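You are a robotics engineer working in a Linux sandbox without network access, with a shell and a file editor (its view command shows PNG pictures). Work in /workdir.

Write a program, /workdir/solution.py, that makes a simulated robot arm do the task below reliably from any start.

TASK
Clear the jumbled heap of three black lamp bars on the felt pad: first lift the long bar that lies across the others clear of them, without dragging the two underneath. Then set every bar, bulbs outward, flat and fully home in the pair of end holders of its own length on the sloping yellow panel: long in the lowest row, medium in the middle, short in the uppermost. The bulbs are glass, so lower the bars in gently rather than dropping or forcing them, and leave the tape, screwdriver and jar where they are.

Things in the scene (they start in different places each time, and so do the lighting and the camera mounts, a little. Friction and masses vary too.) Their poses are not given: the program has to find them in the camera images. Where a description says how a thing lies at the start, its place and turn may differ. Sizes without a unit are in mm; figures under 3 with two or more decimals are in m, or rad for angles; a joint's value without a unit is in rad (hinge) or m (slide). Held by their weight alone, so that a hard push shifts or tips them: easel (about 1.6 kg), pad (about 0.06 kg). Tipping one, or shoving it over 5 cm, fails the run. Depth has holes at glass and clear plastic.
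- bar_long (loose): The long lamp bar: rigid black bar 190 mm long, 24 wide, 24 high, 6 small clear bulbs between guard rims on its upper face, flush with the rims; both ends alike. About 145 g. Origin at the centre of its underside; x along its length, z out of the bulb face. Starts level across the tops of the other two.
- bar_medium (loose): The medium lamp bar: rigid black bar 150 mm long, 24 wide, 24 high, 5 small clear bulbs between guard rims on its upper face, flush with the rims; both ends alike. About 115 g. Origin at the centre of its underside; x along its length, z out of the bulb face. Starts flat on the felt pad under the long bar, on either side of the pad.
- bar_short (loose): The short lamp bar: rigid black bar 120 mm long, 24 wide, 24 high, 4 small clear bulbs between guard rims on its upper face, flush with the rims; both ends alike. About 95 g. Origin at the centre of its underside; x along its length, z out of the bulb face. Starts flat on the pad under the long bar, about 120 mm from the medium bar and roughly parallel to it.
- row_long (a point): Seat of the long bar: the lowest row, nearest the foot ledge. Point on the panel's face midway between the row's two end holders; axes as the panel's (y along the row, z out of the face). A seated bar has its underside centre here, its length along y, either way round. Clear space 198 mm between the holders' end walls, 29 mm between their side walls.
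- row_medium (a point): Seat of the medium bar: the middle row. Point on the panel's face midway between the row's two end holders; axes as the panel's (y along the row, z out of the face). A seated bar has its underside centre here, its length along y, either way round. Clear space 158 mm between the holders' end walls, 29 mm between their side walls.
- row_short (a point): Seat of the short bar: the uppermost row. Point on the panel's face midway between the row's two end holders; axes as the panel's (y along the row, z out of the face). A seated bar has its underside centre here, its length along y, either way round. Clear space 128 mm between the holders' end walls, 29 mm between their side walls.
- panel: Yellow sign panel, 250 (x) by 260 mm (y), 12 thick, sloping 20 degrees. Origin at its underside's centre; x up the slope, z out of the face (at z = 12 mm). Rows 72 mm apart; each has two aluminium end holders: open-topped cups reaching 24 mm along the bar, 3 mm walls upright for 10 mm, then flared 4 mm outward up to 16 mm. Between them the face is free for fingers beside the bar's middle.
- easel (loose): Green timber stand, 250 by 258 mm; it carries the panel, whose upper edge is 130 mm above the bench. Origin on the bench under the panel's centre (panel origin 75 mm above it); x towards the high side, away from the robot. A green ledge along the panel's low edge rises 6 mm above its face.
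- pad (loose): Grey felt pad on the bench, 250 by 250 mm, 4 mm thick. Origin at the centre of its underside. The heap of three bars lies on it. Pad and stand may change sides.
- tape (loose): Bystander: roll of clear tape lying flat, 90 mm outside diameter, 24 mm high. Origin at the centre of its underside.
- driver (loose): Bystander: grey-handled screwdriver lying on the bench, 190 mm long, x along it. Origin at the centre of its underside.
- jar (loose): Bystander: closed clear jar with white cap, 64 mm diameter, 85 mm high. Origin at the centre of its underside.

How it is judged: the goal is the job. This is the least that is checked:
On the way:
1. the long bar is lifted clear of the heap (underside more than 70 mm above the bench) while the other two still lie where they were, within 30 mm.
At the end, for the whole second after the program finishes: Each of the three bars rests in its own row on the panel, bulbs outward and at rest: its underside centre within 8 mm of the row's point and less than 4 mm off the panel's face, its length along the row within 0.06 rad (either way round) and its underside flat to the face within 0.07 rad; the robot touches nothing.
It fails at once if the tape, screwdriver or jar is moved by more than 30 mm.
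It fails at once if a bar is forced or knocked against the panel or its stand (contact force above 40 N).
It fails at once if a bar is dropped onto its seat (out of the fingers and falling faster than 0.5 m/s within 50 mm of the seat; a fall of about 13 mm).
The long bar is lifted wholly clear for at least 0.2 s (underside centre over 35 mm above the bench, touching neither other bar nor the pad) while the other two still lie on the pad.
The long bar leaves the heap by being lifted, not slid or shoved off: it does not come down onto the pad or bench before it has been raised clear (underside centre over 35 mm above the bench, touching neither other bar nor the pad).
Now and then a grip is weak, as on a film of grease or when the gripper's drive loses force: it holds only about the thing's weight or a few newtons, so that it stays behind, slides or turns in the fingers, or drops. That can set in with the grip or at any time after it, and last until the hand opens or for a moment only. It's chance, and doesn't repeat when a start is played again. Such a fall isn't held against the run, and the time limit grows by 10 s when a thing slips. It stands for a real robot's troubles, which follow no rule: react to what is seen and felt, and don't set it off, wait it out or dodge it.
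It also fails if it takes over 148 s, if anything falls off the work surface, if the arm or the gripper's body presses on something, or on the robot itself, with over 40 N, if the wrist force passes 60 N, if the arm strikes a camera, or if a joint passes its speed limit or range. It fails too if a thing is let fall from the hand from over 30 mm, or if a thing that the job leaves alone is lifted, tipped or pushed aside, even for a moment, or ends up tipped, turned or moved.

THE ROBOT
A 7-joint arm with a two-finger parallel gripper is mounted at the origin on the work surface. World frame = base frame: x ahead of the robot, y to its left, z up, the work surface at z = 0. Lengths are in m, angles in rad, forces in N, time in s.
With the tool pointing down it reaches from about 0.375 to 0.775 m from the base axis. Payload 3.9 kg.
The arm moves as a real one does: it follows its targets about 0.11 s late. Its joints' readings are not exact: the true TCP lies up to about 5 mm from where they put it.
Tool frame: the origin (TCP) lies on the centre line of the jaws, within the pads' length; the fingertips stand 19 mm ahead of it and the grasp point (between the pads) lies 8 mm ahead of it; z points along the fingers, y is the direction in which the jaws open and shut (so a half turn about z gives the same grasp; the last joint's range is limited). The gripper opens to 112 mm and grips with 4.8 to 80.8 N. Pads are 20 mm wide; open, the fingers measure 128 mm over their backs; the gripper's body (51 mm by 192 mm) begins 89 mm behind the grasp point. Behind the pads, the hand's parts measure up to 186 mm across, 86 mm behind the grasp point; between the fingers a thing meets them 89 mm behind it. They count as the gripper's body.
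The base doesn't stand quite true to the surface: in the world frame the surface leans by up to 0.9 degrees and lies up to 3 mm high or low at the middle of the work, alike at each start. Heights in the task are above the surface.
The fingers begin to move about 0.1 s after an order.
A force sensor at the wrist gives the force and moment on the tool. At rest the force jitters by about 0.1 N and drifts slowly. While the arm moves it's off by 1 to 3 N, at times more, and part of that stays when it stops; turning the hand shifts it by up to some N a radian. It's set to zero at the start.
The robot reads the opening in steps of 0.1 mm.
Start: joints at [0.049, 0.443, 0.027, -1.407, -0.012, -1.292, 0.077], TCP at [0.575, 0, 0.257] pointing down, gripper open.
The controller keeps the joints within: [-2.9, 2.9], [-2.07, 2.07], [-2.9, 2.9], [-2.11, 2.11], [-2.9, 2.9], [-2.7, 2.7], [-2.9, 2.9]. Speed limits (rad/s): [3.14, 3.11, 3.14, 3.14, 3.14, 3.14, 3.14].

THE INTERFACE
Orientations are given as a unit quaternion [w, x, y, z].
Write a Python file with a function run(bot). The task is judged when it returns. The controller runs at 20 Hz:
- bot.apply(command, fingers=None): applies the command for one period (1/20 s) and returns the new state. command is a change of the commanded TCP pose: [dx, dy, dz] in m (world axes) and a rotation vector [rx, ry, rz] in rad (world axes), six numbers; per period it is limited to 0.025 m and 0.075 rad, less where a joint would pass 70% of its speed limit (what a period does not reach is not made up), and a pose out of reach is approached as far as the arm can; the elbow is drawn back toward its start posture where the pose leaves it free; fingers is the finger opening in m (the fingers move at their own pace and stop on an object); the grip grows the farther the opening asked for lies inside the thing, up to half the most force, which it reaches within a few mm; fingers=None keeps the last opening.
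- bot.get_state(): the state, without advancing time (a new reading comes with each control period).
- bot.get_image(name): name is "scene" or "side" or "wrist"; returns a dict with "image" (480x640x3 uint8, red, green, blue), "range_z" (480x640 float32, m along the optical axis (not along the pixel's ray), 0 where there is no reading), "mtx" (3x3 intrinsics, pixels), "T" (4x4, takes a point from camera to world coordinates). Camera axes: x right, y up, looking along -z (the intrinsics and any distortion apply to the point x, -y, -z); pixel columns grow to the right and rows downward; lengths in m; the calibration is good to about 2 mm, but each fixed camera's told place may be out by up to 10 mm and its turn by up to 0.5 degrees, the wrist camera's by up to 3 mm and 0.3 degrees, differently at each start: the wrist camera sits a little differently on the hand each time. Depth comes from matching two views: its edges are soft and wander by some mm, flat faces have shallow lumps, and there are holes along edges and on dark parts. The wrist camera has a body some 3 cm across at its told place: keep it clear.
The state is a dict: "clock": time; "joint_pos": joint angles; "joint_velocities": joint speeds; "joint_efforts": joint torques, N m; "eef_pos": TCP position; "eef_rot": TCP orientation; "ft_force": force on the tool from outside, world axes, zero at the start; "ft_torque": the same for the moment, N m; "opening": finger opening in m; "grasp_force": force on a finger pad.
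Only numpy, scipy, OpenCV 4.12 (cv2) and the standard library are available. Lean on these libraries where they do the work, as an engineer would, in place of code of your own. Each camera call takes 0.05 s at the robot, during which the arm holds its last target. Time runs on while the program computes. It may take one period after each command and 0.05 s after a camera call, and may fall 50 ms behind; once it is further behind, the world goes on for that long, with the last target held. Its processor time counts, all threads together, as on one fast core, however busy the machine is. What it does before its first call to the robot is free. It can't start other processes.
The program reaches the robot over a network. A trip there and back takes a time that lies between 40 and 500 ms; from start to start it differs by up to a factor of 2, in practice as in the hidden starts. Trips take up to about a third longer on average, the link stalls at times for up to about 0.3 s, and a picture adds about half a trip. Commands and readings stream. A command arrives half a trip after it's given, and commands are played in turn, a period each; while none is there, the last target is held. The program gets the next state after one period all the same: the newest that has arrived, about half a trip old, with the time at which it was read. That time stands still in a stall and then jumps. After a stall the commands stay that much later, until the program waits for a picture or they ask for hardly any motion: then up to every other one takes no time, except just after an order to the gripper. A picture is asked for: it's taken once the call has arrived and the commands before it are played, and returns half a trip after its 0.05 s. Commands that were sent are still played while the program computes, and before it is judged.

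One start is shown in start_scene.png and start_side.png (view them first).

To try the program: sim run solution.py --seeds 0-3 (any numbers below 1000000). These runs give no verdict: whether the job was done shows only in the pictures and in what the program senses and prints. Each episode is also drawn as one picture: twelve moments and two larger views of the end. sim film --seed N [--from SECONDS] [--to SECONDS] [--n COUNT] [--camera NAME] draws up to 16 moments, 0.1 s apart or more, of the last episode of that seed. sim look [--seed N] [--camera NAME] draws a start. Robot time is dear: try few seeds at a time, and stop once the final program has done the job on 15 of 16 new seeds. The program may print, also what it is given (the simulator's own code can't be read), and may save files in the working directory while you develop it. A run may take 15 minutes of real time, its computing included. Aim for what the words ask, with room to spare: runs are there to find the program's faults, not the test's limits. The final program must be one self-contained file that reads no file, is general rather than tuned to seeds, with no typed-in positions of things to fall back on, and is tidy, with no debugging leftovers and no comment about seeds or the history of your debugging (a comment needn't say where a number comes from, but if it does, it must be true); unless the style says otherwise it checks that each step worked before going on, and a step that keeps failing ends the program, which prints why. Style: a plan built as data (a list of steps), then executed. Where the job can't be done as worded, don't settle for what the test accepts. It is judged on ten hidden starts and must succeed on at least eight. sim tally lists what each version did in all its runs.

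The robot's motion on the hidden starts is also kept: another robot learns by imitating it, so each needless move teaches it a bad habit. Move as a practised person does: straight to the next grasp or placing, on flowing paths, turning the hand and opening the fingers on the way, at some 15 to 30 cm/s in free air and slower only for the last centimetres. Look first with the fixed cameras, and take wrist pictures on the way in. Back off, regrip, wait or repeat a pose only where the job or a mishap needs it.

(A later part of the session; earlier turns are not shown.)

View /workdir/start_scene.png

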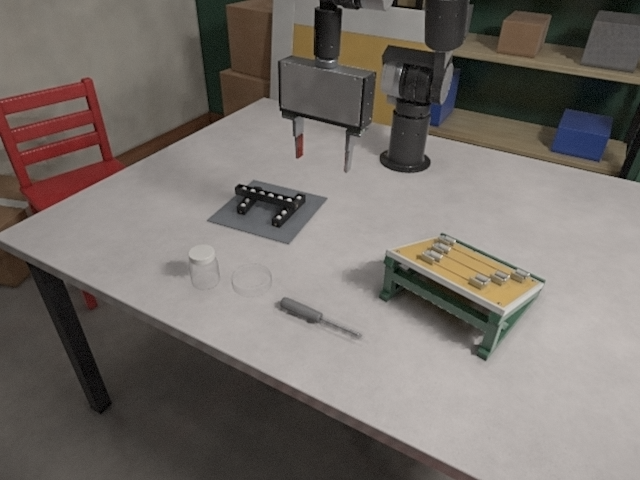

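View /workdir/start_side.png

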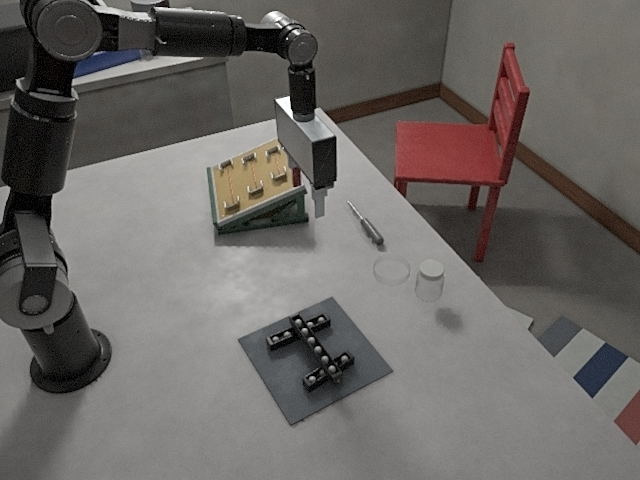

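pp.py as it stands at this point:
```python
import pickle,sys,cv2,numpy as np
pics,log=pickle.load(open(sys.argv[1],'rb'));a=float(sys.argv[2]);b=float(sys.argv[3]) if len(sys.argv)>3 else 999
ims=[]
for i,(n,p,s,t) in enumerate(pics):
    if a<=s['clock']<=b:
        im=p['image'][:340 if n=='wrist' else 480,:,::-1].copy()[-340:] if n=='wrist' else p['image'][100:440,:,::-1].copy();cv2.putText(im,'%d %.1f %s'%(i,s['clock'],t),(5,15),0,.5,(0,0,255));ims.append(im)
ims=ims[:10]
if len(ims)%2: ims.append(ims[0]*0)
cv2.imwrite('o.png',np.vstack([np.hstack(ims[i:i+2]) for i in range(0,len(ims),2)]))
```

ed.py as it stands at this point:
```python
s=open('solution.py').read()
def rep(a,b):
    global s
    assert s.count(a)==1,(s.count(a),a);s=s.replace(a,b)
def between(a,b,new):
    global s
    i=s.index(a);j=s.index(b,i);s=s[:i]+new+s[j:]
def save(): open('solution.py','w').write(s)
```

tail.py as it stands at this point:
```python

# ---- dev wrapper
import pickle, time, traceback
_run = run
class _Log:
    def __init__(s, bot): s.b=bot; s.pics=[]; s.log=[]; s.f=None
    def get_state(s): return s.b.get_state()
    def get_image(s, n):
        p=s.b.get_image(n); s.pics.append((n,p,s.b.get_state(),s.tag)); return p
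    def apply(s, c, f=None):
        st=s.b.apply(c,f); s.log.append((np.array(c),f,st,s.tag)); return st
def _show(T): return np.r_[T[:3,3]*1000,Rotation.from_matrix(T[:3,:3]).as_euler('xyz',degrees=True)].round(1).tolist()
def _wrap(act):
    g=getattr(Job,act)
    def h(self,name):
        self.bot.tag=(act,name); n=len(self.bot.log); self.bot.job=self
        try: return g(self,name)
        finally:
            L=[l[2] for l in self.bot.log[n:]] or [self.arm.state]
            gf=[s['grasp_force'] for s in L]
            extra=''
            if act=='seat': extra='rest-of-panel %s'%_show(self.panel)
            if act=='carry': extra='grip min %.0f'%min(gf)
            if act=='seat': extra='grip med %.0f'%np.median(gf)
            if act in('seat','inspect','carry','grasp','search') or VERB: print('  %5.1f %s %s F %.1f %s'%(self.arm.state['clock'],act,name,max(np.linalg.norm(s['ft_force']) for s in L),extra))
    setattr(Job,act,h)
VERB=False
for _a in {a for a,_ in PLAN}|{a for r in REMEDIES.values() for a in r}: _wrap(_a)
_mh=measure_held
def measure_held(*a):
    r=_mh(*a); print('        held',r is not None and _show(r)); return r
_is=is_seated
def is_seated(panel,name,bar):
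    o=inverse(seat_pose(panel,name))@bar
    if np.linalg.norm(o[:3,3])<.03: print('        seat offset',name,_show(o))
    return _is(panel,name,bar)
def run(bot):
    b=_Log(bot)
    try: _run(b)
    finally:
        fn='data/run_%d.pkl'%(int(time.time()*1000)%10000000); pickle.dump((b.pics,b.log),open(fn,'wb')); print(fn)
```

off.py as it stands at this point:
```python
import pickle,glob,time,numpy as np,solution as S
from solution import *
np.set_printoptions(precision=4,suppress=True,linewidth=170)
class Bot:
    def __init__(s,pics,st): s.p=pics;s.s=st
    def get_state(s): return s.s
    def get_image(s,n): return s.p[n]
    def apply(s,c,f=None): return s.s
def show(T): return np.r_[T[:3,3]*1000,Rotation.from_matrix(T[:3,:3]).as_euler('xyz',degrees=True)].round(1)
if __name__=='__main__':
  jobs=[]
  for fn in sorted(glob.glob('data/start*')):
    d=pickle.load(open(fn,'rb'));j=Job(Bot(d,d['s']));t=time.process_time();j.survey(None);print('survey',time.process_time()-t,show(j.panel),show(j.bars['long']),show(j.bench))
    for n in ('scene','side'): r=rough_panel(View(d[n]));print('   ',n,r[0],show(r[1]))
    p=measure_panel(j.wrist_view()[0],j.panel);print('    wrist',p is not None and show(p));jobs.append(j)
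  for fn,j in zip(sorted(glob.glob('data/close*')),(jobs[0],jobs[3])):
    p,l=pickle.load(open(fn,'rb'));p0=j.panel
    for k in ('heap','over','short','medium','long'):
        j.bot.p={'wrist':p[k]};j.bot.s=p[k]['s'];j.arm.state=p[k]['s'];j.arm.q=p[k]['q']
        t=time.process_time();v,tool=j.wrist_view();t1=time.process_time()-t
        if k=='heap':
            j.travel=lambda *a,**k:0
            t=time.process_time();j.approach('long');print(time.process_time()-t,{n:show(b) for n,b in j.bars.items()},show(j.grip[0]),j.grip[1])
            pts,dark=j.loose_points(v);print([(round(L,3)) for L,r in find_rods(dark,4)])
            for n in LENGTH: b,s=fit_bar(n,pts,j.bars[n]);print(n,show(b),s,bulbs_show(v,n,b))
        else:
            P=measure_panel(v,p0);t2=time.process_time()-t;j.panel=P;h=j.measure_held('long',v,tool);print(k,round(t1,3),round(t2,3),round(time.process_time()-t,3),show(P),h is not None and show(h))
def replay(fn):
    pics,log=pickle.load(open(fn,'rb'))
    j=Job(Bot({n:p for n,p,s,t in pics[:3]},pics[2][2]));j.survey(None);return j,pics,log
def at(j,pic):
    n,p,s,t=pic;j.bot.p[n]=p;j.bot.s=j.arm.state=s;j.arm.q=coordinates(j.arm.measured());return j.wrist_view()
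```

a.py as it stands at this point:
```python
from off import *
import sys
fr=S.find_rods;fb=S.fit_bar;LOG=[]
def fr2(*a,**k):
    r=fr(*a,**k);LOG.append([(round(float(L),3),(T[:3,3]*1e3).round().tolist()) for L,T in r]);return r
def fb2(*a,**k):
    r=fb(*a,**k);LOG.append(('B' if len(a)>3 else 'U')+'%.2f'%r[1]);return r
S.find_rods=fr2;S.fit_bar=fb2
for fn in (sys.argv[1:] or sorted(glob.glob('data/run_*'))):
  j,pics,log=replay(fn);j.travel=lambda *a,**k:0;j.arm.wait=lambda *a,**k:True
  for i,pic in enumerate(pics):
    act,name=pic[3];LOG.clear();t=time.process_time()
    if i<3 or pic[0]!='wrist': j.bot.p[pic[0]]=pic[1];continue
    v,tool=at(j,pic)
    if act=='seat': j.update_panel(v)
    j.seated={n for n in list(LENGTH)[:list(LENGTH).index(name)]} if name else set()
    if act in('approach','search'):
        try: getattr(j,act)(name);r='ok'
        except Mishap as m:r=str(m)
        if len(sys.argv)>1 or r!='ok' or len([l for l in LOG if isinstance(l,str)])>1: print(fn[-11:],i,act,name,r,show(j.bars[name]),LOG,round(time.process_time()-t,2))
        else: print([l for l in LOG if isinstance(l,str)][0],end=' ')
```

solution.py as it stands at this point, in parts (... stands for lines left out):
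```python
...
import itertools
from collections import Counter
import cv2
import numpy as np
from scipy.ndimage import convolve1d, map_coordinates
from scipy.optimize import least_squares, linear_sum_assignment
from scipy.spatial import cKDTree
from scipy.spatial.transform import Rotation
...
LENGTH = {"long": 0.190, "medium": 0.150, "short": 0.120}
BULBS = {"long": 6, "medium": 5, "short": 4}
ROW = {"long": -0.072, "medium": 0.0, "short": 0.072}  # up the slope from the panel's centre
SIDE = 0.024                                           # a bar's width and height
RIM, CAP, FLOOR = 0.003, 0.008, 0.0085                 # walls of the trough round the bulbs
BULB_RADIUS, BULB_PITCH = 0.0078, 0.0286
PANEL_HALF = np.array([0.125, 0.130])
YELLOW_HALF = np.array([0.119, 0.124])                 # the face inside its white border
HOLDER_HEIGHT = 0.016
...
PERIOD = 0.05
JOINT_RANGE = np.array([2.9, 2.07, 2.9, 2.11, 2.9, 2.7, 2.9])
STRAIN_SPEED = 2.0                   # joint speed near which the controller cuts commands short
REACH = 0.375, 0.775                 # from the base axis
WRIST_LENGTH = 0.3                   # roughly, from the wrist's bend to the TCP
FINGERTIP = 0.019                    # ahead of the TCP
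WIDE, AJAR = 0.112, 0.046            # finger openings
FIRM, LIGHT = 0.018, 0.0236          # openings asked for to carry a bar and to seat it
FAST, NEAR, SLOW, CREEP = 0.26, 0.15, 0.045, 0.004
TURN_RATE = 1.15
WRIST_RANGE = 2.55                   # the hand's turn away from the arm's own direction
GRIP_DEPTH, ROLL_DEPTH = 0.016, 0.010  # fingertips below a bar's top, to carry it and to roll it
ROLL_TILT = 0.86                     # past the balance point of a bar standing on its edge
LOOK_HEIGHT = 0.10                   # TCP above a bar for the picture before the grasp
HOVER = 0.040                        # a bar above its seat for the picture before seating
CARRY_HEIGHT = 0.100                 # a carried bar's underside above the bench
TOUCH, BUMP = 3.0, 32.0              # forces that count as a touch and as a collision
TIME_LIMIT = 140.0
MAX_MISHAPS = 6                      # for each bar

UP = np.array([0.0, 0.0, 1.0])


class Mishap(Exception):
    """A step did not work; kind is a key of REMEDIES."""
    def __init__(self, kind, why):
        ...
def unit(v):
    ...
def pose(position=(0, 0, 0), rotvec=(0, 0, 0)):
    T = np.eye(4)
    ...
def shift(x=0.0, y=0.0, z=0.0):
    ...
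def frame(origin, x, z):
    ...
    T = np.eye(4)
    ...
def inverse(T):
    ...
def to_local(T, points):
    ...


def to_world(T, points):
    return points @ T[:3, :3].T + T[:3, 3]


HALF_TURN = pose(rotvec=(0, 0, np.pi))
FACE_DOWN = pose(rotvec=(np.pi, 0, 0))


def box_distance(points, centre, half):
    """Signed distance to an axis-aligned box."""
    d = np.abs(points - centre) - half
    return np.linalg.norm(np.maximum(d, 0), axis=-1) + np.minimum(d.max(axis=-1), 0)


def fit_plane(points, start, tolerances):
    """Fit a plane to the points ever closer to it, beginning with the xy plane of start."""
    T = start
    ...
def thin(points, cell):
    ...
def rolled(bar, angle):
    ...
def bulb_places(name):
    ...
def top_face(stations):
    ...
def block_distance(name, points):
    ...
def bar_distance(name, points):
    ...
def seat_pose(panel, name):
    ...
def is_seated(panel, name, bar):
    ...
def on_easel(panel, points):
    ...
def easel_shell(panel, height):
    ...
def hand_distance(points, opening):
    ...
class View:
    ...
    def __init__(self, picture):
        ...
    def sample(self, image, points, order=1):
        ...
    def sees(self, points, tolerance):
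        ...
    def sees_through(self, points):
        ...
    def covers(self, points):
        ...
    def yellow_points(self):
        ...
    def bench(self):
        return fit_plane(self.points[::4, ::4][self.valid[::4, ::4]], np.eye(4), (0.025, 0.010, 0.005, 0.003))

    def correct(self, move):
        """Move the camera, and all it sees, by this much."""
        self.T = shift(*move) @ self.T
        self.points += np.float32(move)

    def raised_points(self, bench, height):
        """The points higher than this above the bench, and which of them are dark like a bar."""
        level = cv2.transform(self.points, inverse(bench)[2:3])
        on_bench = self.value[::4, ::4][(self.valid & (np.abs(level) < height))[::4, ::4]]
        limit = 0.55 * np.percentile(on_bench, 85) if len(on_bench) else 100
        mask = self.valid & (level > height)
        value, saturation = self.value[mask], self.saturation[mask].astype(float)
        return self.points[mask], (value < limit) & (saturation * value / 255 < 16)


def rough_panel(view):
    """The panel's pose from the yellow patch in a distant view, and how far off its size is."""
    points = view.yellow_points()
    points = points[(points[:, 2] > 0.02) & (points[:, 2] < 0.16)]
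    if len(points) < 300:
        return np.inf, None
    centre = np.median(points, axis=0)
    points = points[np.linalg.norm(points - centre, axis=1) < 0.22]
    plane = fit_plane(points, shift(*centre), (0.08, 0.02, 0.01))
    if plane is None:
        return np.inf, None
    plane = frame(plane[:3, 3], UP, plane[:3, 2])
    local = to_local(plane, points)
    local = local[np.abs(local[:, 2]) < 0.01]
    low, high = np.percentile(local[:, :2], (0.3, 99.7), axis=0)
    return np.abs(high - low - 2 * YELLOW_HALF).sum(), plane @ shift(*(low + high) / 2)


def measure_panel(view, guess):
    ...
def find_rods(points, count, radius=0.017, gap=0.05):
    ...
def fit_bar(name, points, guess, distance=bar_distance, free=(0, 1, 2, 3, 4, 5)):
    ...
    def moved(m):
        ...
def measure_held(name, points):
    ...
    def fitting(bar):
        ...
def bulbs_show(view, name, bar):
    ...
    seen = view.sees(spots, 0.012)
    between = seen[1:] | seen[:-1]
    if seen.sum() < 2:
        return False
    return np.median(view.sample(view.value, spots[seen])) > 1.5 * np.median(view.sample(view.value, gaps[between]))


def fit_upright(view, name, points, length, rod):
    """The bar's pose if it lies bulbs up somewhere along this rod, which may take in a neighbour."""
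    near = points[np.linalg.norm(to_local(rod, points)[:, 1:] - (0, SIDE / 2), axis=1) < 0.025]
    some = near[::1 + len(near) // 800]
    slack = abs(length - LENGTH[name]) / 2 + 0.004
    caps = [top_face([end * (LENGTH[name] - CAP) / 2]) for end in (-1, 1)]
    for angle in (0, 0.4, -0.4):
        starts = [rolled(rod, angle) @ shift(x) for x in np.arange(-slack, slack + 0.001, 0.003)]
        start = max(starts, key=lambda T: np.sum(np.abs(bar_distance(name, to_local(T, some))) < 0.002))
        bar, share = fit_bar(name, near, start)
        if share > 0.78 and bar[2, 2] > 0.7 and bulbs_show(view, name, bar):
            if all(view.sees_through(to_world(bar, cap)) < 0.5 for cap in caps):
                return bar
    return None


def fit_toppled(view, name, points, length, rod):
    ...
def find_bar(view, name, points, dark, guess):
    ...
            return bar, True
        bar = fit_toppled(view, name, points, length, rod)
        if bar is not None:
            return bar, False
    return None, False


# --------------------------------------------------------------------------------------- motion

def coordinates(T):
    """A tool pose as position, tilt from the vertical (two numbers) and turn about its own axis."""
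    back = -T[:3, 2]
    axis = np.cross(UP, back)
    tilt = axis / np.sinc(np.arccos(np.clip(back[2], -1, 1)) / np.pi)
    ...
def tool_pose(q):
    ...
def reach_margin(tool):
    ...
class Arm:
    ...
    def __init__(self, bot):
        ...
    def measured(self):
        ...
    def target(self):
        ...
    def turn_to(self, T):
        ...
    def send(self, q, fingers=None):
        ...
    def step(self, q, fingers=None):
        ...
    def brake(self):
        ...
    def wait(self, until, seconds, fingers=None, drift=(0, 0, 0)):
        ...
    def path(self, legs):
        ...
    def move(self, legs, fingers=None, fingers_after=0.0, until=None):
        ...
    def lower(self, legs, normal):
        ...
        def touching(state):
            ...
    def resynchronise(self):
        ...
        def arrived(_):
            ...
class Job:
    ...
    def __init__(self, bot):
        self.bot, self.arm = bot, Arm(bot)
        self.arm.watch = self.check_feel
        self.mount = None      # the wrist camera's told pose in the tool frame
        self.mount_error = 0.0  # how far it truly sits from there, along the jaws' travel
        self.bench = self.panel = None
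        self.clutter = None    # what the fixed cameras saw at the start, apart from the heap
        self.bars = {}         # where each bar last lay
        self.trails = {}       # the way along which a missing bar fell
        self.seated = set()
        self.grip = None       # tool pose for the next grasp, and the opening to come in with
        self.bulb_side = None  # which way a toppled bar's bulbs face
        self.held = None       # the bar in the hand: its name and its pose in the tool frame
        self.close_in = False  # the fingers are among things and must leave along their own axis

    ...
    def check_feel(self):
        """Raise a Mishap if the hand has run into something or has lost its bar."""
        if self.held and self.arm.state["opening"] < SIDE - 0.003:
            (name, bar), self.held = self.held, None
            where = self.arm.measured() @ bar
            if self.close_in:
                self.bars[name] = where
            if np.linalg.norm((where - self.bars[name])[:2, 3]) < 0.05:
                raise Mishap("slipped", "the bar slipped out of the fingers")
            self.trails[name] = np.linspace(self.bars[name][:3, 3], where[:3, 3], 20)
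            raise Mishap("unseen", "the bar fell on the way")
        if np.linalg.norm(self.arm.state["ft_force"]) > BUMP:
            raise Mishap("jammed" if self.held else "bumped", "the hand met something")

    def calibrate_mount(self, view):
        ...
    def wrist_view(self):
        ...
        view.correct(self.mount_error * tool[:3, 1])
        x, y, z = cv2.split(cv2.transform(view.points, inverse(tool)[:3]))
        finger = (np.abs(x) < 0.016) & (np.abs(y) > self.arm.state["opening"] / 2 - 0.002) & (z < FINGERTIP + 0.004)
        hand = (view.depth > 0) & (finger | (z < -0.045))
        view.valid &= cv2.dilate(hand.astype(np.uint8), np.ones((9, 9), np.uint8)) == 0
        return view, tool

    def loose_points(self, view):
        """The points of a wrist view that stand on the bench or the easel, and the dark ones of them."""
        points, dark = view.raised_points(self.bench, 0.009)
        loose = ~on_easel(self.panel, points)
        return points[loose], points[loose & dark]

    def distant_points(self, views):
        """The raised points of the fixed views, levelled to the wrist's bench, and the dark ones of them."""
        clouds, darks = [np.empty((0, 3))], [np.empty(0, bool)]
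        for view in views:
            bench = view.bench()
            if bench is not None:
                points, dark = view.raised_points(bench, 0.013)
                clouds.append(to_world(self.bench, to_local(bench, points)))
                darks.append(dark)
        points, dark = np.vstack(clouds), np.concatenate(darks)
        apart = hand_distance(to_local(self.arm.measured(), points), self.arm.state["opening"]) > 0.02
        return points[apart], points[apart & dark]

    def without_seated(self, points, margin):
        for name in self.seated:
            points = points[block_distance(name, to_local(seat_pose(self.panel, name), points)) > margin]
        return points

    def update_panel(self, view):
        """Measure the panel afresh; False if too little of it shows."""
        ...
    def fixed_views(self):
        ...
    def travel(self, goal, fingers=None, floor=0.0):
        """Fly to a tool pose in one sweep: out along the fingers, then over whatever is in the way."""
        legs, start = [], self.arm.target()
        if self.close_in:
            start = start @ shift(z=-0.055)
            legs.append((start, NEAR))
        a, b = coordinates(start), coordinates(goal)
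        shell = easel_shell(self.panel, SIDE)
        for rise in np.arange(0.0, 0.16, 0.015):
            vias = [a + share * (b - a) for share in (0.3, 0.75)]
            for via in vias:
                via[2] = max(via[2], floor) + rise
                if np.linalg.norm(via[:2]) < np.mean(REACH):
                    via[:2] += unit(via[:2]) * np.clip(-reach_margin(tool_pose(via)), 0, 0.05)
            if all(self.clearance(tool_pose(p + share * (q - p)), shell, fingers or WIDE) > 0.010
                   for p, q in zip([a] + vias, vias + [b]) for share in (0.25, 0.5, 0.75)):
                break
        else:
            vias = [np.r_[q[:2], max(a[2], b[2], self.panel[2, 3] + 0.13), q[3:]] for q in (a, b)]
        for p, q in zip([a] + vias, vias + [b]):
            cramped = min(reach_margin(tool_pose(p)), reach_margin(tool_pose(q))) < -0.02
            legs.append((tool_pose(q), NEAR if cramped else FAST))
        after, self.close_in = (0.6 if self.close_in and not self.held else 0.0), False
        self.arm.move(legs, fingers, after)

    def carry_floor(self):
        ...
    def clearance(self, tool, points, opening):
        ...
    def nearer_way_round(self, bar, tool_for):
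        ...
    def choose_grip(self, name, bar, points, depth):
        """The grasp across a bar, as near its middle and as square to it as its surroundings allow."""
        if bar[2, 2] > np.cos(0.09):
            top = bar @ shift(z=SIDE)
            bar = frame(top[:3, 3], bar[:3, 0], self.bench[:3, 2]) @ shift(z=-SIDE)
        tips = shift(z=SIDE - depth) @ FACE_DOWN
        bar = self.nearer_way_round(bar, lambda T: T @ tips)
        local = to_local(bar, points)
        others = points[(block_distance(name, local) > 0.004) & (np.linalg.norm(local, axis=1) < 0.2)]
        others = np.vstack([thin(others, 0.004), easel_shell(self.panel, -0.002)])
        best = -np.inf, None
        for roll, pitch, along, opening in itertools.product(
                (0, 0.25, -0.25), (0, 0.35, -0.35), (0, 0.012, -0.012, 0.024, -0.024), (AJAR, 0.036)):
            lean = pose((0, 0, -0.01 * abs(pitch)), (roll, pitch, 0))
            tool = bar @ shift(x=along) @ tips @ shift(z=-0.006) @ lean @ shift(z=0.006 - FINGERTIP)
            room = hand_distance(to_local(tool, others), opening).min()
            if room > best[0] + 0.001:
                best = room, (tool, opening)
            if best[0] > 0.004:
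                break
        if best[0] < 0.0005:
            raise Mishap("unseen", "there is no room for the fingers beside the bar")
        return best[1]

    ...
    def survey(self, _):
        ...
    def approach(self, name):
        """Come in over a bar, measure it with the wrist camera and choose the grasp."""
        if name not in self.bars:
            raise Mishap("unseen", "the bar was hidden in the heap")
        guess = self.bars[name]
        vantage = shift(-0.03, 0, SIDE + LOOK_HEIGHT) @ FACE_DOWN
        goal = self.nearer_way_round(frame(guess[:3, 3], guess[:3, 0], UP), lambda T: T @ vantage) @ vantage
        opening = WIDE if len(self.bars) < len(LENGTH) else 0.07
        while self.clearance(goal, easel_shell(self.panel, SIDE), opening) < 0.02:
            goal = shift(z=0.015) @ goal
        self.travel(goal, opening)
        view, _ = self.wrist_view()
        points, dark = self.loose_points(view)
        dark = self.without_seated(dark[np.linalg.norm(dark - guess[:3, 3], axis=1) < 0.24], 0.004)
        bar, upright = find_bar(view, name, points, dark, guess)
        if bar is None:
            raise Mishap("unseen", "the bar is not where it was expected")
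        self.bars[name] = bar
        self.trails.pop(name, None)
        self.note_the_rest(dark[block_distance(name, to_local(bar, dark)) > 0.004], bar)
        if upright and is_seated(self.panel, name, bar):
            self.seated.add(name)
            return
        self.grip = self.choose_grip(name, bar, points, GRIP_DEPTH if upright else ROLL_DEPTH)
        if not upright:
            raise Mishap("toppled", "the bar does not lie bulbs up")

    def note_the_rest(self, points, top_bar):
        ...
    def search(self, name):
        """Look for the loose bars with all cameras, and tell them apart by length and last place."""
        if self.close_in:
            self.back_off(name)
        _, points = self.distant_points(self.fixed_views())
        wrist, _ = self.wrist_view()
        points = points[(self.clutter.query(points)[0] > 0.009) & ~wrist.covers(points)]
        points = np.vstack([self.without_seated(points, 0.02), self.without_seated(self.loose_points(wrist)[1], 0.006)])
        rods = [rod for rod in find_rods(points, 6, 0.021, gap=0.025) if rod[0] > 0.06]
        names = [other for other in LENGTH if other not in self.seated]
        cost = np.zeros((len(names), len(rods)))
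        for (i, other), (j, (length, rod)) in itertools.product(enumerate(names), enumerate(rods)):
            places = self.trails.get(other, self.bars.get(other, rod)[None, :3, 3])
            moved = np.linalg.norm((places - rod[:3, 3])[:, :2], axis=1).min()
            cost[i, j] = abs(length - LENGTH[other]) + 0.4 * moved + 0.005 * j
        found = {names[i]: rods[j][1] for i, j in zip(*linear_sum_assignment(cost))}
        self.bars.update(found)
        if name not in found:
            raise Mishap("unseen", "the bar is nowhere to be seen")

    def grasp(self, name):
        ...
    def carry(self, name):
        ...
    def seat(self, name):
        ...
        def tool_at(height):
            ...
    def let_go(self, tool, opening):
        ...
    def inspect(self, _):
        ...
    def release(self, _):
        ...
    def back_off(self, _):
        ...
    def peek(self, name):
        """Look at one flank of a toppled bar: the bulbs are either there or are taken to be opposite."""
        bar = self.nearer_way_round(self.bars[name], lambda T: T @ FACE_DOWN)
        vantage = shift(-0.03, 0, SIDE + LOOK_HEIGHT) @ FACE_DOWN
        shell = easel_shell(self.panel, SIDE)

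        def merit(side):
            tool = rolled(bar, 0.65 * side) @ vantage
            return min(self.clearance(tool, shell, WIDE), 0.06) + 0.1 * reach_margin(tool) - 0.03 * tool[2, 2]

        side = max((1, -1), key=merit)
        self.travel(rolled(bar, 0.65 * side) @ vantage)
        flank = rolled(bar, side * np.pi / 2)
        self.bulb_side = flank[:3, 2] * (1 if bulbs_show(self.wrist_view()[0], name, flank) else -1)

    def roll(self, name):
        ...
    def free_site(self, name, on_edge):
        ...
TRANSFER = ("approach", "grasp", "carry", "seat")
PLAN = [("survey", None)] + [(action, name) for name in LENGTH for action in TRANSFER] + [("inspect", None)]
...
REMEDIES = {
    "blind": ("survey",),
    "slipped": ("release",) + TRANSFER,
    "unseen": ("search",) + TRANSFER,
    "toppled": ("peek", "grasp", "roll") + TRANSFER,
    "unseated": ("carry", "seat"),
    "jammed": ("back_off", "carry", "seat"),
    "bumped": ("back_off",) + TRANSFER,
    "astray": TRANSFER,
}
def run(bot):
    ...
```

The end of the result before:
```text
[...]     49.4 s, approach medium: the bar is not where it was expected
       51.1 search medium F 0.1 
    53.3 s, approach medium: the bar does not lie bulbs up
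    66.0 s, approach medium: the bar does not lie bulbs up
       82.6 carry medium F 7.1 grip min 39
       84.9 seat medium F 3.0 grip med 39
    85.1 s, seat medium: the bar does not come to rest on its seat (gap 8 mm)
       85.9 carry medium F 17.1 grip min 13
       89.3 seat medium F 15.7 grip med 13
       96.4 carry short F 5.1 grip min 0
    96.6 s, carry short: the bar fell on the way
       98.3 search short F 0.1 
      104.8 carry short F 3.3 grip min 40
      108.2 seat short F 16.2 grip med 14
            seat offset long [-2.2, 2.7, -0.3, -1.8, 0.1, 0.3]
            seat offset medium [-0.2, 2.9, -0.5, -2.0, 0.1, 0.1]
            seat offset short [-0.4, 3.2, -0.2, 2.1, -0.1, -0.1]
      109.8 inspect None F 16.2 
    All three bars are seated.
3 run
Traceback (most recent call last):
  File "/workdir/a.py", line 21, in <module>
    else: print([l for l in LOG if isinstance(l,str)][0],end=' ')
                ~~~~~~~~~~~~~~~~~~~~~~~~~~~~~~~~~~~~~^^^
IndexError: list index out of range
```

```bash
cd /workdir; OMP_NUM_THREADS=1 python3 a.py data/run_9738832.pkl data/run_9743085.pkl | cut -c1-330; python3 pp.py data/run_9738832.pkl 8 15; cp o.png o2.png; python3 pp.py data/run_9743085.pkl 21 40; ls -la data | tail -5
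```

View /workdir/o2.png

View /workdir/o.png

```text
9738832.pkl 3 approach long ok [584.7 -84.9  24.   -1.7  -1.  114.7] [[(0.188, [586.0, -87.0, 21.0]), (0.092, [558.0, -153.0, -3.0]), (0.058, [595.0, -23.0, -1.0]), (0.219, [586.0, -86.0, -2.0])], 'U0.95', [(0.155, [589.0, -152.0, -3.0]), (0.122, [564.0, -25.0, -0.0])]] 0.08
9738832.pkl 6 search long ok [439.4  15.7   5.5   0.   -0.1 126.2] [[(0.23, [439.0, 16.0, 6.0]), (0.162, [597.0, -164.0, -2.0]), (0.127, [574.0, -38.0, -3.0]), (0.102, [480.0, 18.0, 11.0])]] 0.07
9738832.pkl 7 approach long the bar is not where it was expected [439.4  15.7   5.5   0.   -0.1 126.2] [[(0.166, [546.0, -33.0, 1.0]), (0.155, [428.0, 39.0, 3.0]), (0.052, [528.0, -57.0, -3.0]), (0.031, [603.0, -10.0, 1.0])], 'U0.66', 'U0.67', 'U0.67'] 0.16
9738832.pkl 10 search long ok [426.9  42.1   3.6   0.    0.8 129.2] [[(0.163, [547.0, -33.0, 1.0]), (0.159, [597.0, -157.0, -2.0]), (0.154, [427.0, 42.0, 4.0])]] 0.05
9738832.pkl 11 approach long the bar is not where it was expected [426.9  42.1   3.6   0.    0.8 129.2] [[(0.225, [443.0, 22.0, 4.0]), (0.085, [563.0, -29.0, -0.0])], 'U0.61', 'U0.91', 'U0.59'] 0.15
9738832.pkl 14 search long ok [421.   48.5   3.3   0.    1.2 129.5] [[(0.178, [546.0, -35.0, 0.0]), (0.159, [598.0, -162.0, -1.0]), (0.161, [421.0, 48.0, 3.0]), (0.056, [537.0, -64.0, -2.0]), (0.031, [619.0, -9.0, -4.0]), (0.157, [591.0, 169.0, 45.0])]] 0.05
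9738832.pkl 15 approach long the bar is not where it was expected [421.   48.5   3.3   0.    1.2 129.5] [[(0.157, [546.0, -32.0, 1.0]), (0.054, [464.0, 0.0, 5.0]), (0.059, [539.0, -148.0, -1.0]), (0.047, [527.0, -56.0, -4.0])]] 0.03
9738832.pkl 18 search long ok [453.3   4.3   6.    0.   -3.4 139.7] [[(0.154, [591.0, -152.0, -2.0]), (0.205, [453.0, 4.0, 6.0]), (0.09, [581.0, -28.0, -2.0]), (0.146, [574.0, 194.0, 20.0])]] 0.06
9738832.pkl 19 approach long the bar is not where it was expected [453.3   4.3   6.    0.   -3.4 139.7] [[(0.161, [545.0, -31.0, 2.0]), (0.14, [434.0, 32.0, 3.0]), (0.025, [520.0, -149.0, 1.0]), (0.064, [536.0, -55.0, -3.0])]] 0.03
9738832.pkl 22 search long ok [429.6  37.6   3.4   0.    1.  129.2] [[(0.169, [551.0, -34.0, 1.0]), (0.164, [595.0, -161.0, -1.0]), (0.152, [430.0, 38.0, 3.0]), (0.02, [732.0, 101.0, -11.0]), (0.059, [554.0, 142.0, 16.0]), (0.182, [600.0, 218.0, 46.0])]] 0.06
9738832.pkl 23 approach long the bar is not where it was expected [429.6  37.6   3.4   0.    1.  129.2] [[(0.161, [544.0, -33.0, 1.0]), (0.062, [544.0, -153.0, -2.0]), (0.048, [462.0, -4.0, 5.0]), (0.037, [522.0, -57.0, -3.0])]] 0.03
9738832.pkl 26 search long ok [454.7   3.1   6.4   0.   -3.7 142.3] [[(0.155, [590.0, -152.0, -2.0]), (0.216, [455.0, 3.0, 6.0]), (0.085, [583.0, -28.0, -3.0]), (0.164, [581.0, 223.0, 29.0])]] 0.06
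9738832.pkl 27 approach long the bar is not where it was expected [454.7   3.1   6.4   0.   -3.7 142.3] [[(0.167, [541.0, -29.0, 2.0]), (0.131, [430.0, 37.0, 4.0]), (0.032, [521.0, -153.0, 1.0]), (0.067, [538.0, -53.0, -2.0])], 'U0.69', 'U0.68', 'U0.67'] 0.19
9743085.pkl 3 approach long ok [528.8 291.7  29.    4.8  -0.5 110.5] [[(0.185, [532.0, 288.0, 26.0]), (0.071, [458.0, 339.0, 4.0]), (0.046, [516.0, 220.0, 3.0]), (0.092, [587.0, 231.0, 1.0])], 'U0.95', [(0.153, [498.0, 352.0, 4.0]), (0.124, [551.0, 237.0, 4.0])]] 0.08
9743085.pkl 6 search long ok [385.   90.4   1.6   0.   -1.7  95. ] [[(0.187, [385.0, 90.0, 2.0]), (0.159, [494.0, 357.0, 4.0]), (0.131, [546.0, 241.0, 1.0]), (0.108, [781.0, 82.0, -12.0])]] 0.06
9743085.pkl 7 approach long the bar is not where it was expected [385.   90.4   1.6   0.   -1.7  95. ] [[(0.176, [384.0, 77.0, 1.0])], 'U0.60', 'U0.91', 'U0.59'] 0.17
9743085.pkl 10 search long ok [384.6  73.2   0.9   0.   -0.6  97.4] [[(0.17, [385.0, 73.0, 1.0]), (0.132, [545.0, 244.0, 0.0]), (0.164, [492.0, 357.0, 3.0]), (0.213, [413.0, 226.0, 99.0])]] 0.07
9743085.pkl 11 approach long the bar is not where it was expected [384.6  73.2   0.9   0.   -0.6  97.4] [[(0.165, [385.0, 72.0, 1.0])], 'U0.62', 'U0.90', 'U0.60'] 0.15
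9743085.pkl 14 search long ok [381.9  89.7   0.8   0.   -0.3  97.8] [[(0.202, [382.0, 90.0, 1.0]), (0.13, [548.0, 245.0, 2.0]), (0.163, [492.0, 357.0, 3.0]), (0.238, [396.0, 213.0, 91.0]), (0.14, [510.0, 280.0, 49.0]), (0.115, [542.0, 272.0, -7.0])]] 0.07
9743085.pkl 15 approach long the bar is not where it was expected [381.9  89.7   0.8   0.   -0.3  97.8] [[(0.168, [384.0, 74.0, 1.0])], 'U0.61', 'U0.93', 'U0.58'] 0.16
9743085.pkl 18 search long ok [384.   78.2   0.9   0.   -0.4  97.1] [[(0.18, [384.0, 78.0, 1.0]), (0.127, [547.0, 245.0, 0.0]), (0.165, [492.0, 356.0, 5.0])]] 0.06
9743085.pkl 19 approach long the bar is not where it was expected [384.   78.2   0.9   0.   -0.4  97.1] [[(0.174, [384.0, 76.0, 1.0])], 'U0.60', 'U0.91', 'U0.61'] 0.17
9743085.pkl 22 search long ok [382.2  90.1   1.   -0.   -0.4  97.7] [[(0.203, [382.0, 90.0, 1.0]), (0.132, [547.0, 244.0, 0.0]), (0.162, [492.0, 357.0, 4.0])]] 0.06
9743085.pkl 23 approach long the bar does not lie bulbs up [380.3  84.6   0.2   0.7  -0.5  98.7] [[(0.19, [383.0, 85.0, 1.0])], 'U0.61', 'U0.91', 'U0.61', 'B0.96', 'B0.95', 'B0.96'] 0.21
9743085.pkl 25 approach long the bar does not lie bulbs up [ 359.8  257.4    5.1   -1.7    1.5 -167.1] [[(0.192, [359.0, 258.0, 6.0]), (0.035, [509.0, 215.0, 5.0]), (0.019, [502.0, 226.0, 14.0])], 'U0.60', 'U0.59', 'U0.58', 'B0.96', 'B0.96', 'B0.95'] 0.21
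-rw-r--r-- 1 agent agent 67108864 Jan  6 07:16 run_9784659.pkl
-rw-r--r-- 1 agent agent  6453184 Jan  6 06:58 start_0_32569.pkl
-rw-r--r-- 1 agent agent  6453184 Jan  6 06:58 start_1_32614.pkl
-rw-r--r-- 1 agent agent  6453184 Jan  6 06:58 start_2_32691.pkl
-rw-r--r-- 1 agent agent  6453184 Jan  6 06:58 start_3_32906.pkl
```

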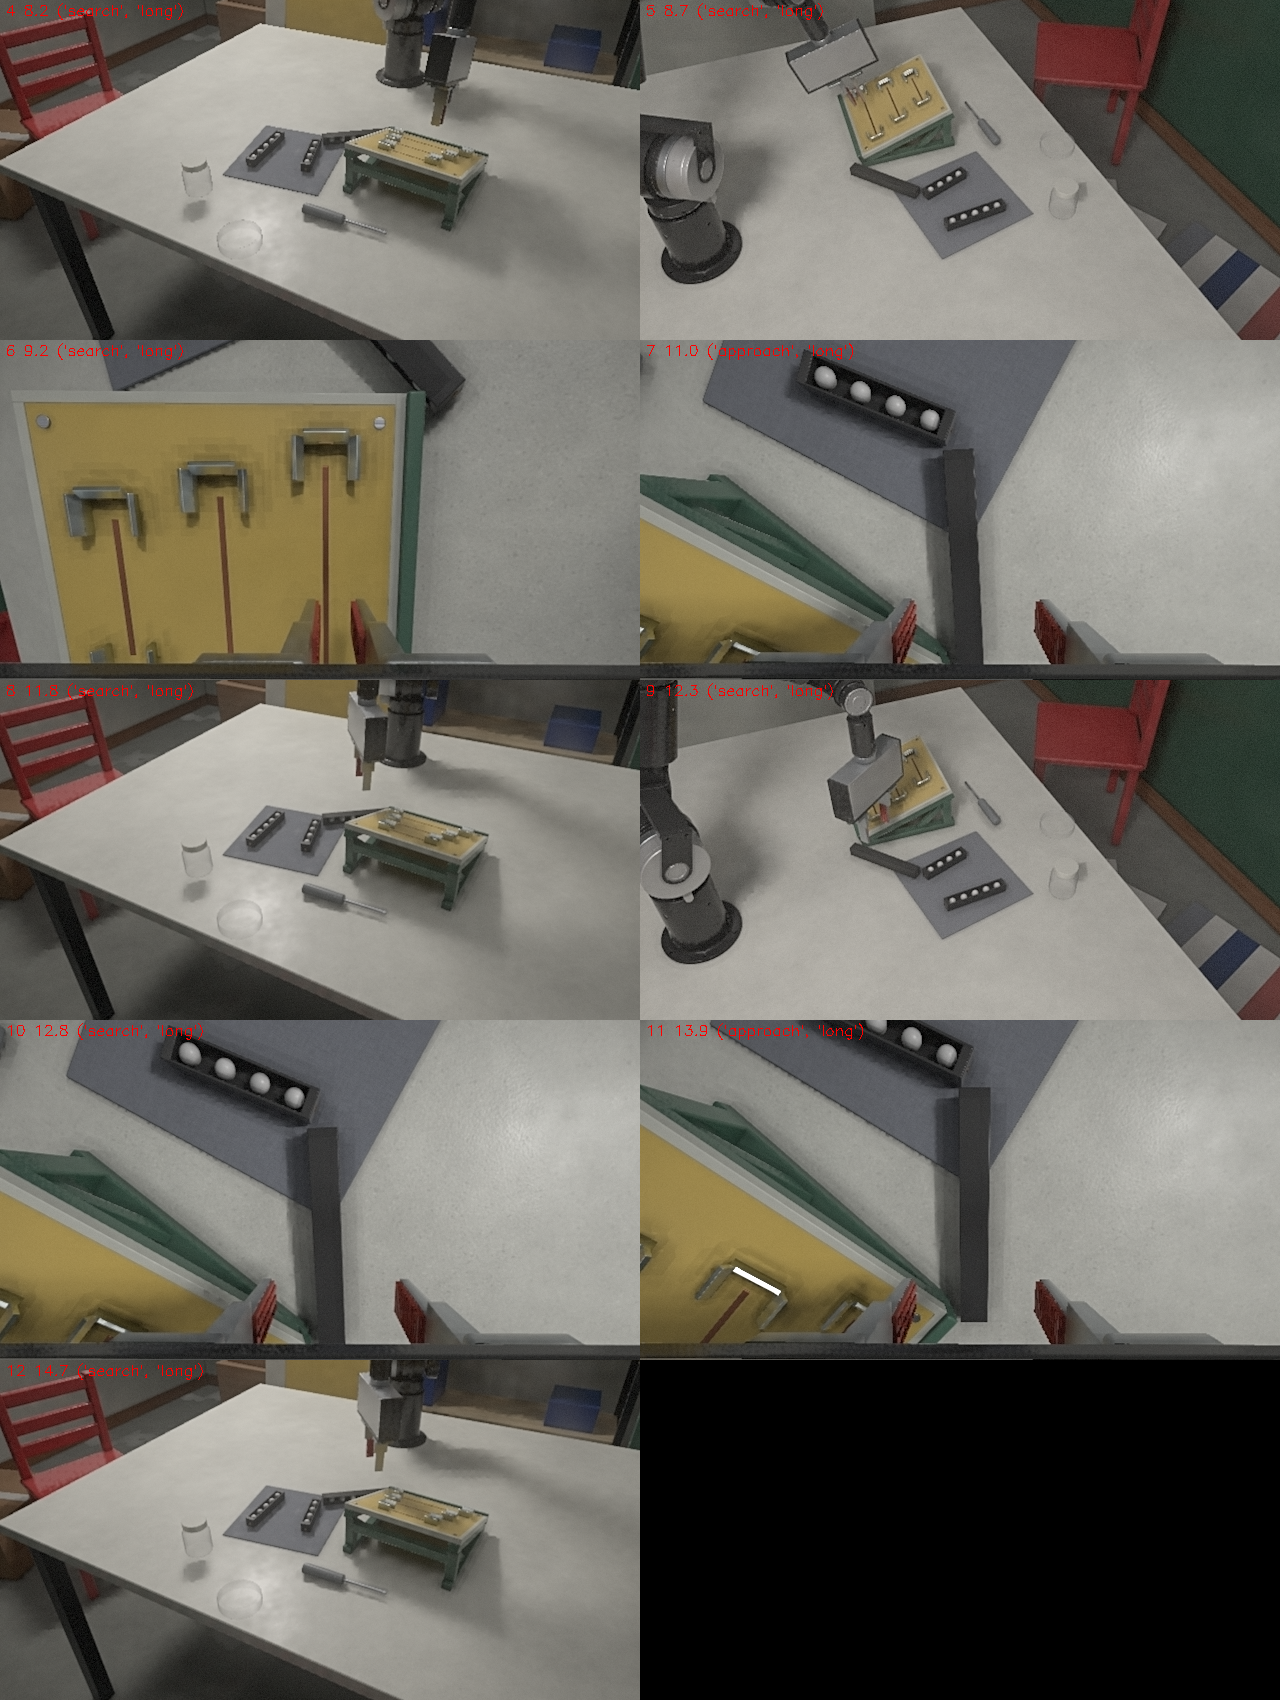

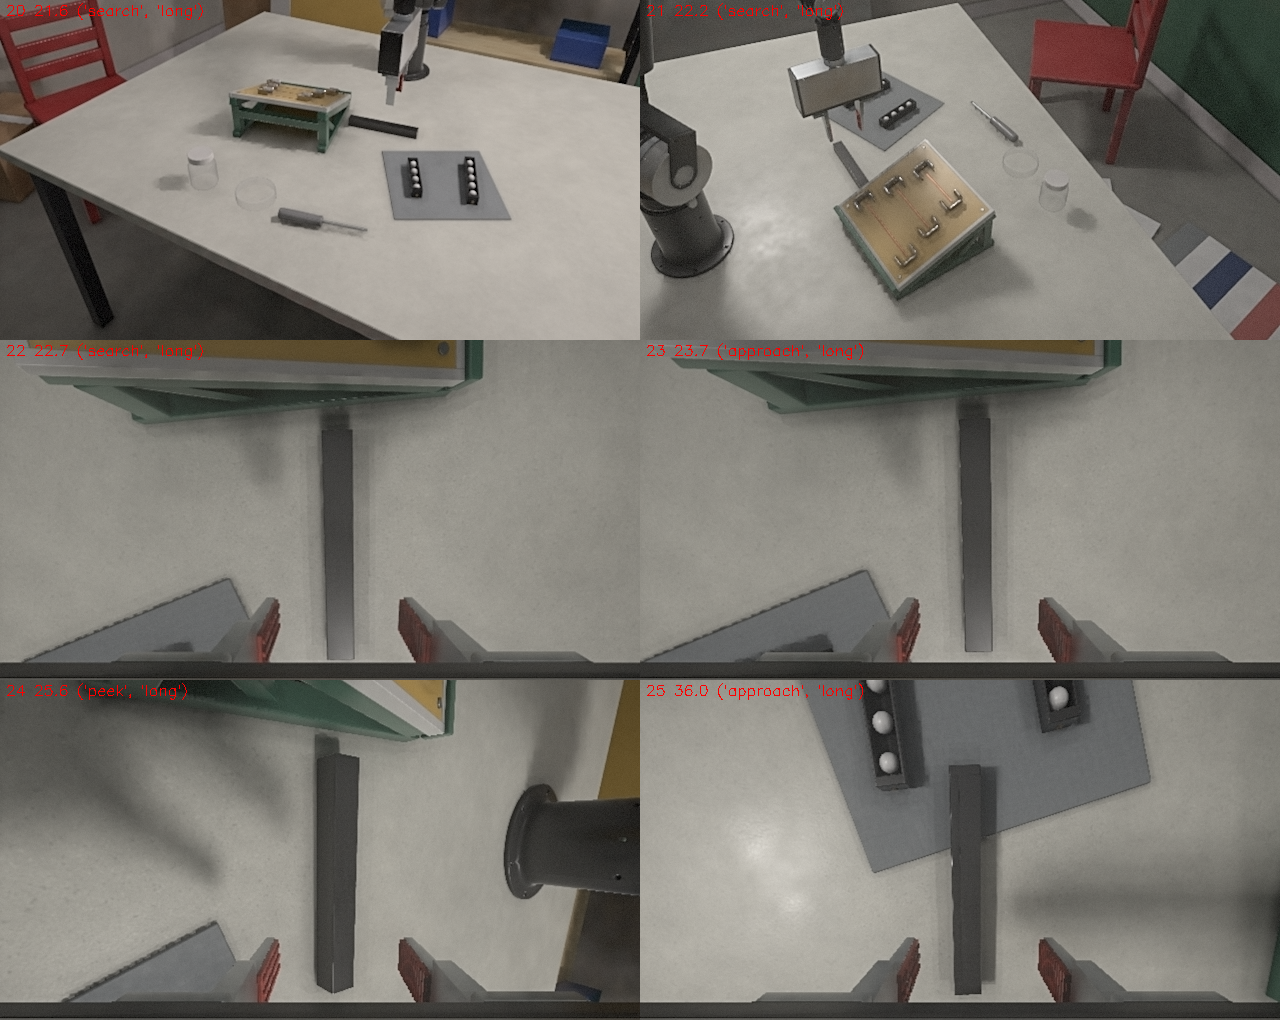

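```bash
cd /workdir; rm data/run_9784659.pkl; python3 - <<'E'
from ed import *
between("    def raised_points(","def rough_panel",'''    def heights(self, bench):
        return cv2.transform(self.points, inverse(bench)[2:3])

    def colourless(self):
        return cv2.multiply(self.saturation, self.value, scale=1 / 255) < 16

    def dark(self, bench):
        """Which pixels are colourless and much darker than the bench."""
        on_bench = self.valid & (np.abs(self.heights(bench)) < 0.01)
        return self.colourless() & (self.value < 0.55 * np.percentile(self.value[on_bench][::7], 85))

    def off_edges(self):
        """Which pixels do not hang in the air at a large step in depth."""
        ring = np.ones((3, 3), np.uint8)
        filled = np.where(self.depth > 0, self.depth, np.float32(np.inf))
        return cv2.dilate(self.depth, ring) - cv2.erode(filled, ring) < 0.018


''')
between("    def loose_points(","    def without_seated",'''    def loose_points(self, view):
        """The points of a wrist view that stand on the bench or the easel, and those that may be a bar's."""
        raised = view.valid & (view.heights(self.bench) > 0.009)
        points, barlike = view.points[raised], (view.colourless() & view.off_edges())[raised]
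        loose = ~on_easel(self.panel, points)
        return points[loose], points[loose & barlike]

    def distant_points(self, views):
        """The raised points of the fixed views, levelled to the wrist's bench, and the dark ones of them."""
        clouds, darks = [np.empty((0, 3))], [np.empty(0, bool)]
        for view in views:
            bench = view.bench()
            if bench is not None:
                raised = view.valid & (view.heights(bench) > 0.013)
                clouds.append(to_world(self.bench, to_local(bench, view.points[raised])))
                darks.append(view.dark(bench)[raised])
        points, dark = np.vstack(clouds), np.concatenate(darks)
        apart = hand_distance(to_local(self.arm.measured(), points), self.arm.state["opening"]) > 0.02
        return points[apart], points[apart & dark]

''')
between("def fit_upright(","# --------------------------------------------------------------------------------------- motion",'''def fits_along(name, points, length, rod, distance):
    """Fits of a bar to a rod, from several rolls. The rod may be cut short or take in a neighbour."""
    near = points[np.linalg.norm(to_local(rod, points)[:, 1:] - (0, SIDE / 2), axis=1) < 0.025]
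    some = near[::1 + len(near) // 800]
    slack = abs(length - LENGTH[name]) / 2 + 0.004
    for angle in (0, 0.4, -0.4):
        starts = [rolled(rod, angle) @ shift(x) for x in np.arange(-slack, slack + 0.001, 0.003)]
        start = max(starts, key=lambda T: np.sum(np.abs(distance(name, to_local(T, some))) < 0.002))
        yield fit_bar(name, near, start, distance)


def find_bar(view, name, points, barlike, guess):
    """The pose of the bar nearest the guess, with z out of its uppermost face, and whether it is bulbs up."""
    rods = [rod for rod in find_rods(barlike, 5, gap=0.015) if -0.025 < rod[0] - LENGTH[name] < 0.08]
    rods.sort(key=lambda rod: np.linalg.norm((rod[1] - guess)[:2, 3]) + 2 * abs(rod[0] - LENGTH[name]))
    caps = [top_face([end * (LENGTH[name] - CAP) / 2]) for end in (-1, 1)]
    face = top_face(np.linspace(-0.45, 0.45, 12) * LENGTH[name])
    for length, rod in rods[:3]:
        for bar, share in fits_along(name, points, length, rod, bar_distance):
            if (share > 0.78 and bar[2, 2] > 0.7 and bulbs_show(view, name, bar)
                    and all(view.sees_through(to_world(bar, cap)) < 0.5 for cap in caps)):
                return bar, True
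        bar, share = max(fits_along(name, points, length, rod, block_distance), key=lambda fit: fit[1])
        bar = max((rolled(bar, i * np.pi / 2) for i in range(4)), key=lambda T: T[2, 2])
        if share > 0.75 and view.sees_through(to_world(bar, face)) < 0.1:
            return bar, False
    return None, False


''')
rep('''        points, dark = self.loose_points(view)
        dark = self.without_seated(dark[np.linalg.norm(dark - guess[:3, 3], axis=1) < 0.24], 0.004)
        bar, upright = find_bar(view, name, points, dark, guess)''','''        points, barlike = self.loose_points(view)
        barlike = self.without_seated(barlike[np.linalg.norm(barlike - guess[:3, 3], axis=1) < 0.22], 0.004)
        bar, upright = find_bar(view, name, points, barlike, guess)''')
rep("self.note_the_rest(dark[block_distance(name, to_local(bar, dark)) > 0.004], bar)","self.note_the_rest(barlike[block_distance(name, to_local(bar, barlike)) > 0.004], bar)")
rep('''        vantage = shift(-0.03, 0, SIDE + LOOK_HEIGHT) @ FACE_DOWN
        goal =''','''        vantage = WIDE_VANTAGE if name in self.strays else VANTAGE
        goal =''')
rep('''        vantage = shift(-0.03, 0, SIDE + LOOK_HEIGHT) @ FACE_DOWN
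        shell''','''        shell''')
rep("tool = rolled(bar, 0.65 * side) @ vantage","tool = rolled(bar, 0.65 * side) @ VANTAGE")
rep("self.travel(rolled(bar, 0.65 * side) @ vantage)","self.travel(rolled(bar, 0.65 * side) @ VANTAGE)")
rep('''FACE_DOWN = pose(rotvec=(np.pi, 0, 0))
''','''FACE_DOWN = pose(rotvec=(np.pi, 0, 0))
# Tool poses in a bar's frame from which the wrist camera sees all of it; the second allows for a poor guess.
VANTAGE = shift(-0.035, 0, SIDE + LOOK_HEIGHT) @ FACE_DOWN
WIDE_VANTAGE = shift(-0.06, 0, SIDE + LOOK_HEIGHT + 0.04) @ FACE_DOWN
''')
rep('''        self.trails = {}       # the way along which a missing bar fell
''','''        self.strays = {}       # for each bar that has gone missing, the places it is likely to be near
''')
rep("self.trails[name] = np.linspace","self.strays[name] = np.linspace")
rep("self.trails.pop(name, None)","self.strays.pop(name, None)")
rep("self.trails.get(other","self.strays.get(other")
rep('''            raise Mishap("unseen", "the bar is nowhere to be seen")
''','''            raise Mishap("unseen", "the bar is nowhere to be seen")
        self.strays.setdefault(name, found[name][None, :3, 3])
''')
rep('''            vias = [a + share * (b - a) for share in (0.3, 0.75)]
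            for via in vias:
''','''            vias = [a + share * (b - a) for share in VIA_SHARES]
            for share, via in zip(VIA_SHARES, vias):
                via[3:5] = a[3:5] * (1 - share) ** 3 + b[3:5] * share ** 3
''')
rep('''TURN_RATE = 1.15
''','''TURN_RATE = 1.15
VIA_SHARES = 0.3, 0.75               # where along a flight its height is set
''')
rep("            room = hand_distance(to_local(tool, others), opening).min()\n","            room = min(hand_distance(to_local(tool, others), opening).min(), reach_margin(tool) + 0.01)\n")
rep("MAX_MISHAPS = 6 ","MAX_MISHAPS = 8 ")
save()
t=open('tail.py').read()
t=t.replace("pickle.dump((b.pics,b.log),open(fn,'wb'))","pickle.dump(([(n,dict(p,range_z=p['range_z'].astype(np.float16) if n!='wrist' else p['range_z']),s,t) for n,p,s,t in b.pics[:28]],b.log),open(fn,'wb'))")
t=t.replace("if act in('seat','inspect','carry','grasp','search') or VERB","if act=='seat' or max(np.linalg.norm(s['ft_force']) for s in L)>20 or VERB")
open('tail.py','w').write(t)
t=open('off.py').read()
t=t.replace("    j=Job(Bot({n:p","    for n,p,s,t in pics: p['range_z']=p['range_z'].astype(np.float32)\n    j=Job(Bot({n:p")
open('off.py','w').write(t)
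t=open('a.py').read()
t=t.replace("LOG.append(('B' if len(a)>3 else 'U')","LOG.append(('B' if a[3] is S.block_distance else 'U')").replace("r!='ok' or","r!='ok' or act=='search' or")
open('a.py','w').write(t)
E
OMP_NUM_THREADS=1 python3 a.py | grep -v search | cut -c1-330
```

```text
9602863.pkl 19 approach long the bar is not where it was expected [502.7  63.5  -0.4   0.    1.4 -97.8] [[(0.154, [575.0, 153.0, 2.0]), (0.108, [504.0, 81.0, 2.0]), (0.053, [553.0, 270.0, 2.0])]] 0.02
9602863.pkl 23 approach long the bar is not where it was expected [500.6  33.4  -0.1   0.    1.5 -93.9] [[(0.154, [577.0, 157.0, 1.0]), (0.102, [503.0, -7.0, -3.0]), (0.042, [510.0, 119.0, 2.0])]] 0.02
9602863.pkl 27 approach long the bar is not where it was expected [502.8  36.   -1.7   0.    1.7 -94.7] [[(0.151, [577.0, 156.0, 1.0]), (0.101, [503.0, -10.0, -3.0]), (0.045, [510.0, 119.0, 2.0])]] 0.02
U0.94 U0.96 U0.96 9624600.pkl 13 approach short the bar is not where it was expected [ 466.3 -213.8   -0.    -2.6   -1.1  151. ] [[(0.065, [435.0, -6.0, 6.0])]] 0.02
9624600.pkl 17 approach short the bar does not lie bulbs up [407.5  -5.9   3.3  -0.7   2.7 165. ] [[(0.123, [408.0, 0.0, 5.0])], 'U0.86', 'U0.86', 'U0.91', 'B0.93', 'B0.78', 'B0.91'] 0.18
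9738832.pkl 7 approach long the bar does not lie bulbs up [440.2  23.    2.8   0.7   0.9 129.1] [[(0.154, [552.0, -36.0, 1.0]), (0.166, [432.0, 33.0, 4.0])], 'U0.61', 'U0.63', 'U0.59', 'B0.94', 'B0.94', 'B0.94'] 0.22
9738832.pkl 11 approach long the bar does not lie bulbs up [440.7  21.2   2.9   0.4   0.9 129.5] [[(0.225, [445.0, 21.0, 5.0]), (0.082, [565.0, -29.0, 0.0])], 'U0.61', 'U0.86', 'U0.60', 'B0.89', 'B0.90', 'B0.95'] 0.24
9738832.pkl 15 approach long the bar is not where it was expected [455.4  12.6   4.7   0.   -1.7 139.3] [[(0.147, [552.0, -35.0, 0.0]), (0.101, [563.0, -151.0, -1.0]), (0.067, [469.0, -6.0, 5.0])]] 0.03
9738832.pkl 19 approach long the bar is not where it was expected [454.1   4.7   5.9   0.   -3.1 140. ] [[(0.147, [553.0, -36.0, 1.0]), (0.157, [439.0, 25.0, 4.0]), (0.025, [520.0, -149.0, 1.0])]] 0.02
9738832.pkl 23 approach long the bar is not where it was expected [425.1  42.3   3.4   0.    1.  130.8] [[(0.155, [547.0, -33.0, 1.0]), (0.05, [462.0, -3.0, 6.0]), (0.034, [528.0, -145.0, -0.0]), (0.038, [521.0, -58.0, -3.0])]] 0.02
9738832.pkl 27 approach long the bar is not where it was expected [427.4  25.9   8.    0.   -1.7 137.4] [[(0.143, [555.0, -37.0, 0.0]), (0.161, [440.0, 24.0, 4.0]), (0.032, [521.0, -153.0, 1.0])]] 0.03
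9743085.pkl 7 approach long the bar does not lie bulbs up [380.5  84.2   0.2   0.6  -0.5  98.8] [[(0.193, [381.0, 86.0, 1.0])], 'U0.63', 'U0.60', 'U0.60', 'B0.97', 'B0.97', 'B0.97'] 0.19
9743085.pkl 11 approach long the bar does not lie bulbs up [380.7  84.6   0.1   0.8  -0.4  99. ] [[(0.187, [382.0, 83.0, 1.0])], 'U0.63', 'U0.94', 'U0.62', 'B0.96', 'B0.96', 'B0.96'] 0.22
9743085.pkl 15 approach long the bar does not lie bulbs up [380.   85.8   0.2   0.9  -0.4  98.6] [[(0.193, [381.0, 86.0, 1.0])], 'U0.59', 'U0.94', 'U0.62', 'B0.97', 'B0.97', 'B0.96'] 0.22
9743085.pkl 19 approach long the bar does not lie bulbs up [380.2  84.6   0.2   0.6  -0.5  98.8] [[(0.193, [381.0, 86.0, 1.0])], 'U0.60', 'U0.89', 'U0.58', 'B0.97', 'B0.97', 'B0.97'] 0.19
9743085.pkl 23 approach long the bar does not lie bulbs up [380.3  84.9   0.2   0.4  -0.5  98.8] [[(0.193, [381.0, 86.0, 1.0])], 'U0.60', 'U0.93', 'U0.62', 'B0.96', 'B0.96', 'B0.97'] 0.22
9743085.pkl 25 approach long the bar does not lie bulbs up [ 360.1  257.3    5.1   -2.5    1.5 -167.2] [[(0.193, [359.0, 258.0, 6.0]), (0.04, [511.0, 218.0, 4.0])], 'U0.61', 'U0.91', 'U0.58', 'B0.96', 'B0.96', 'B0.96'] 0.24
```

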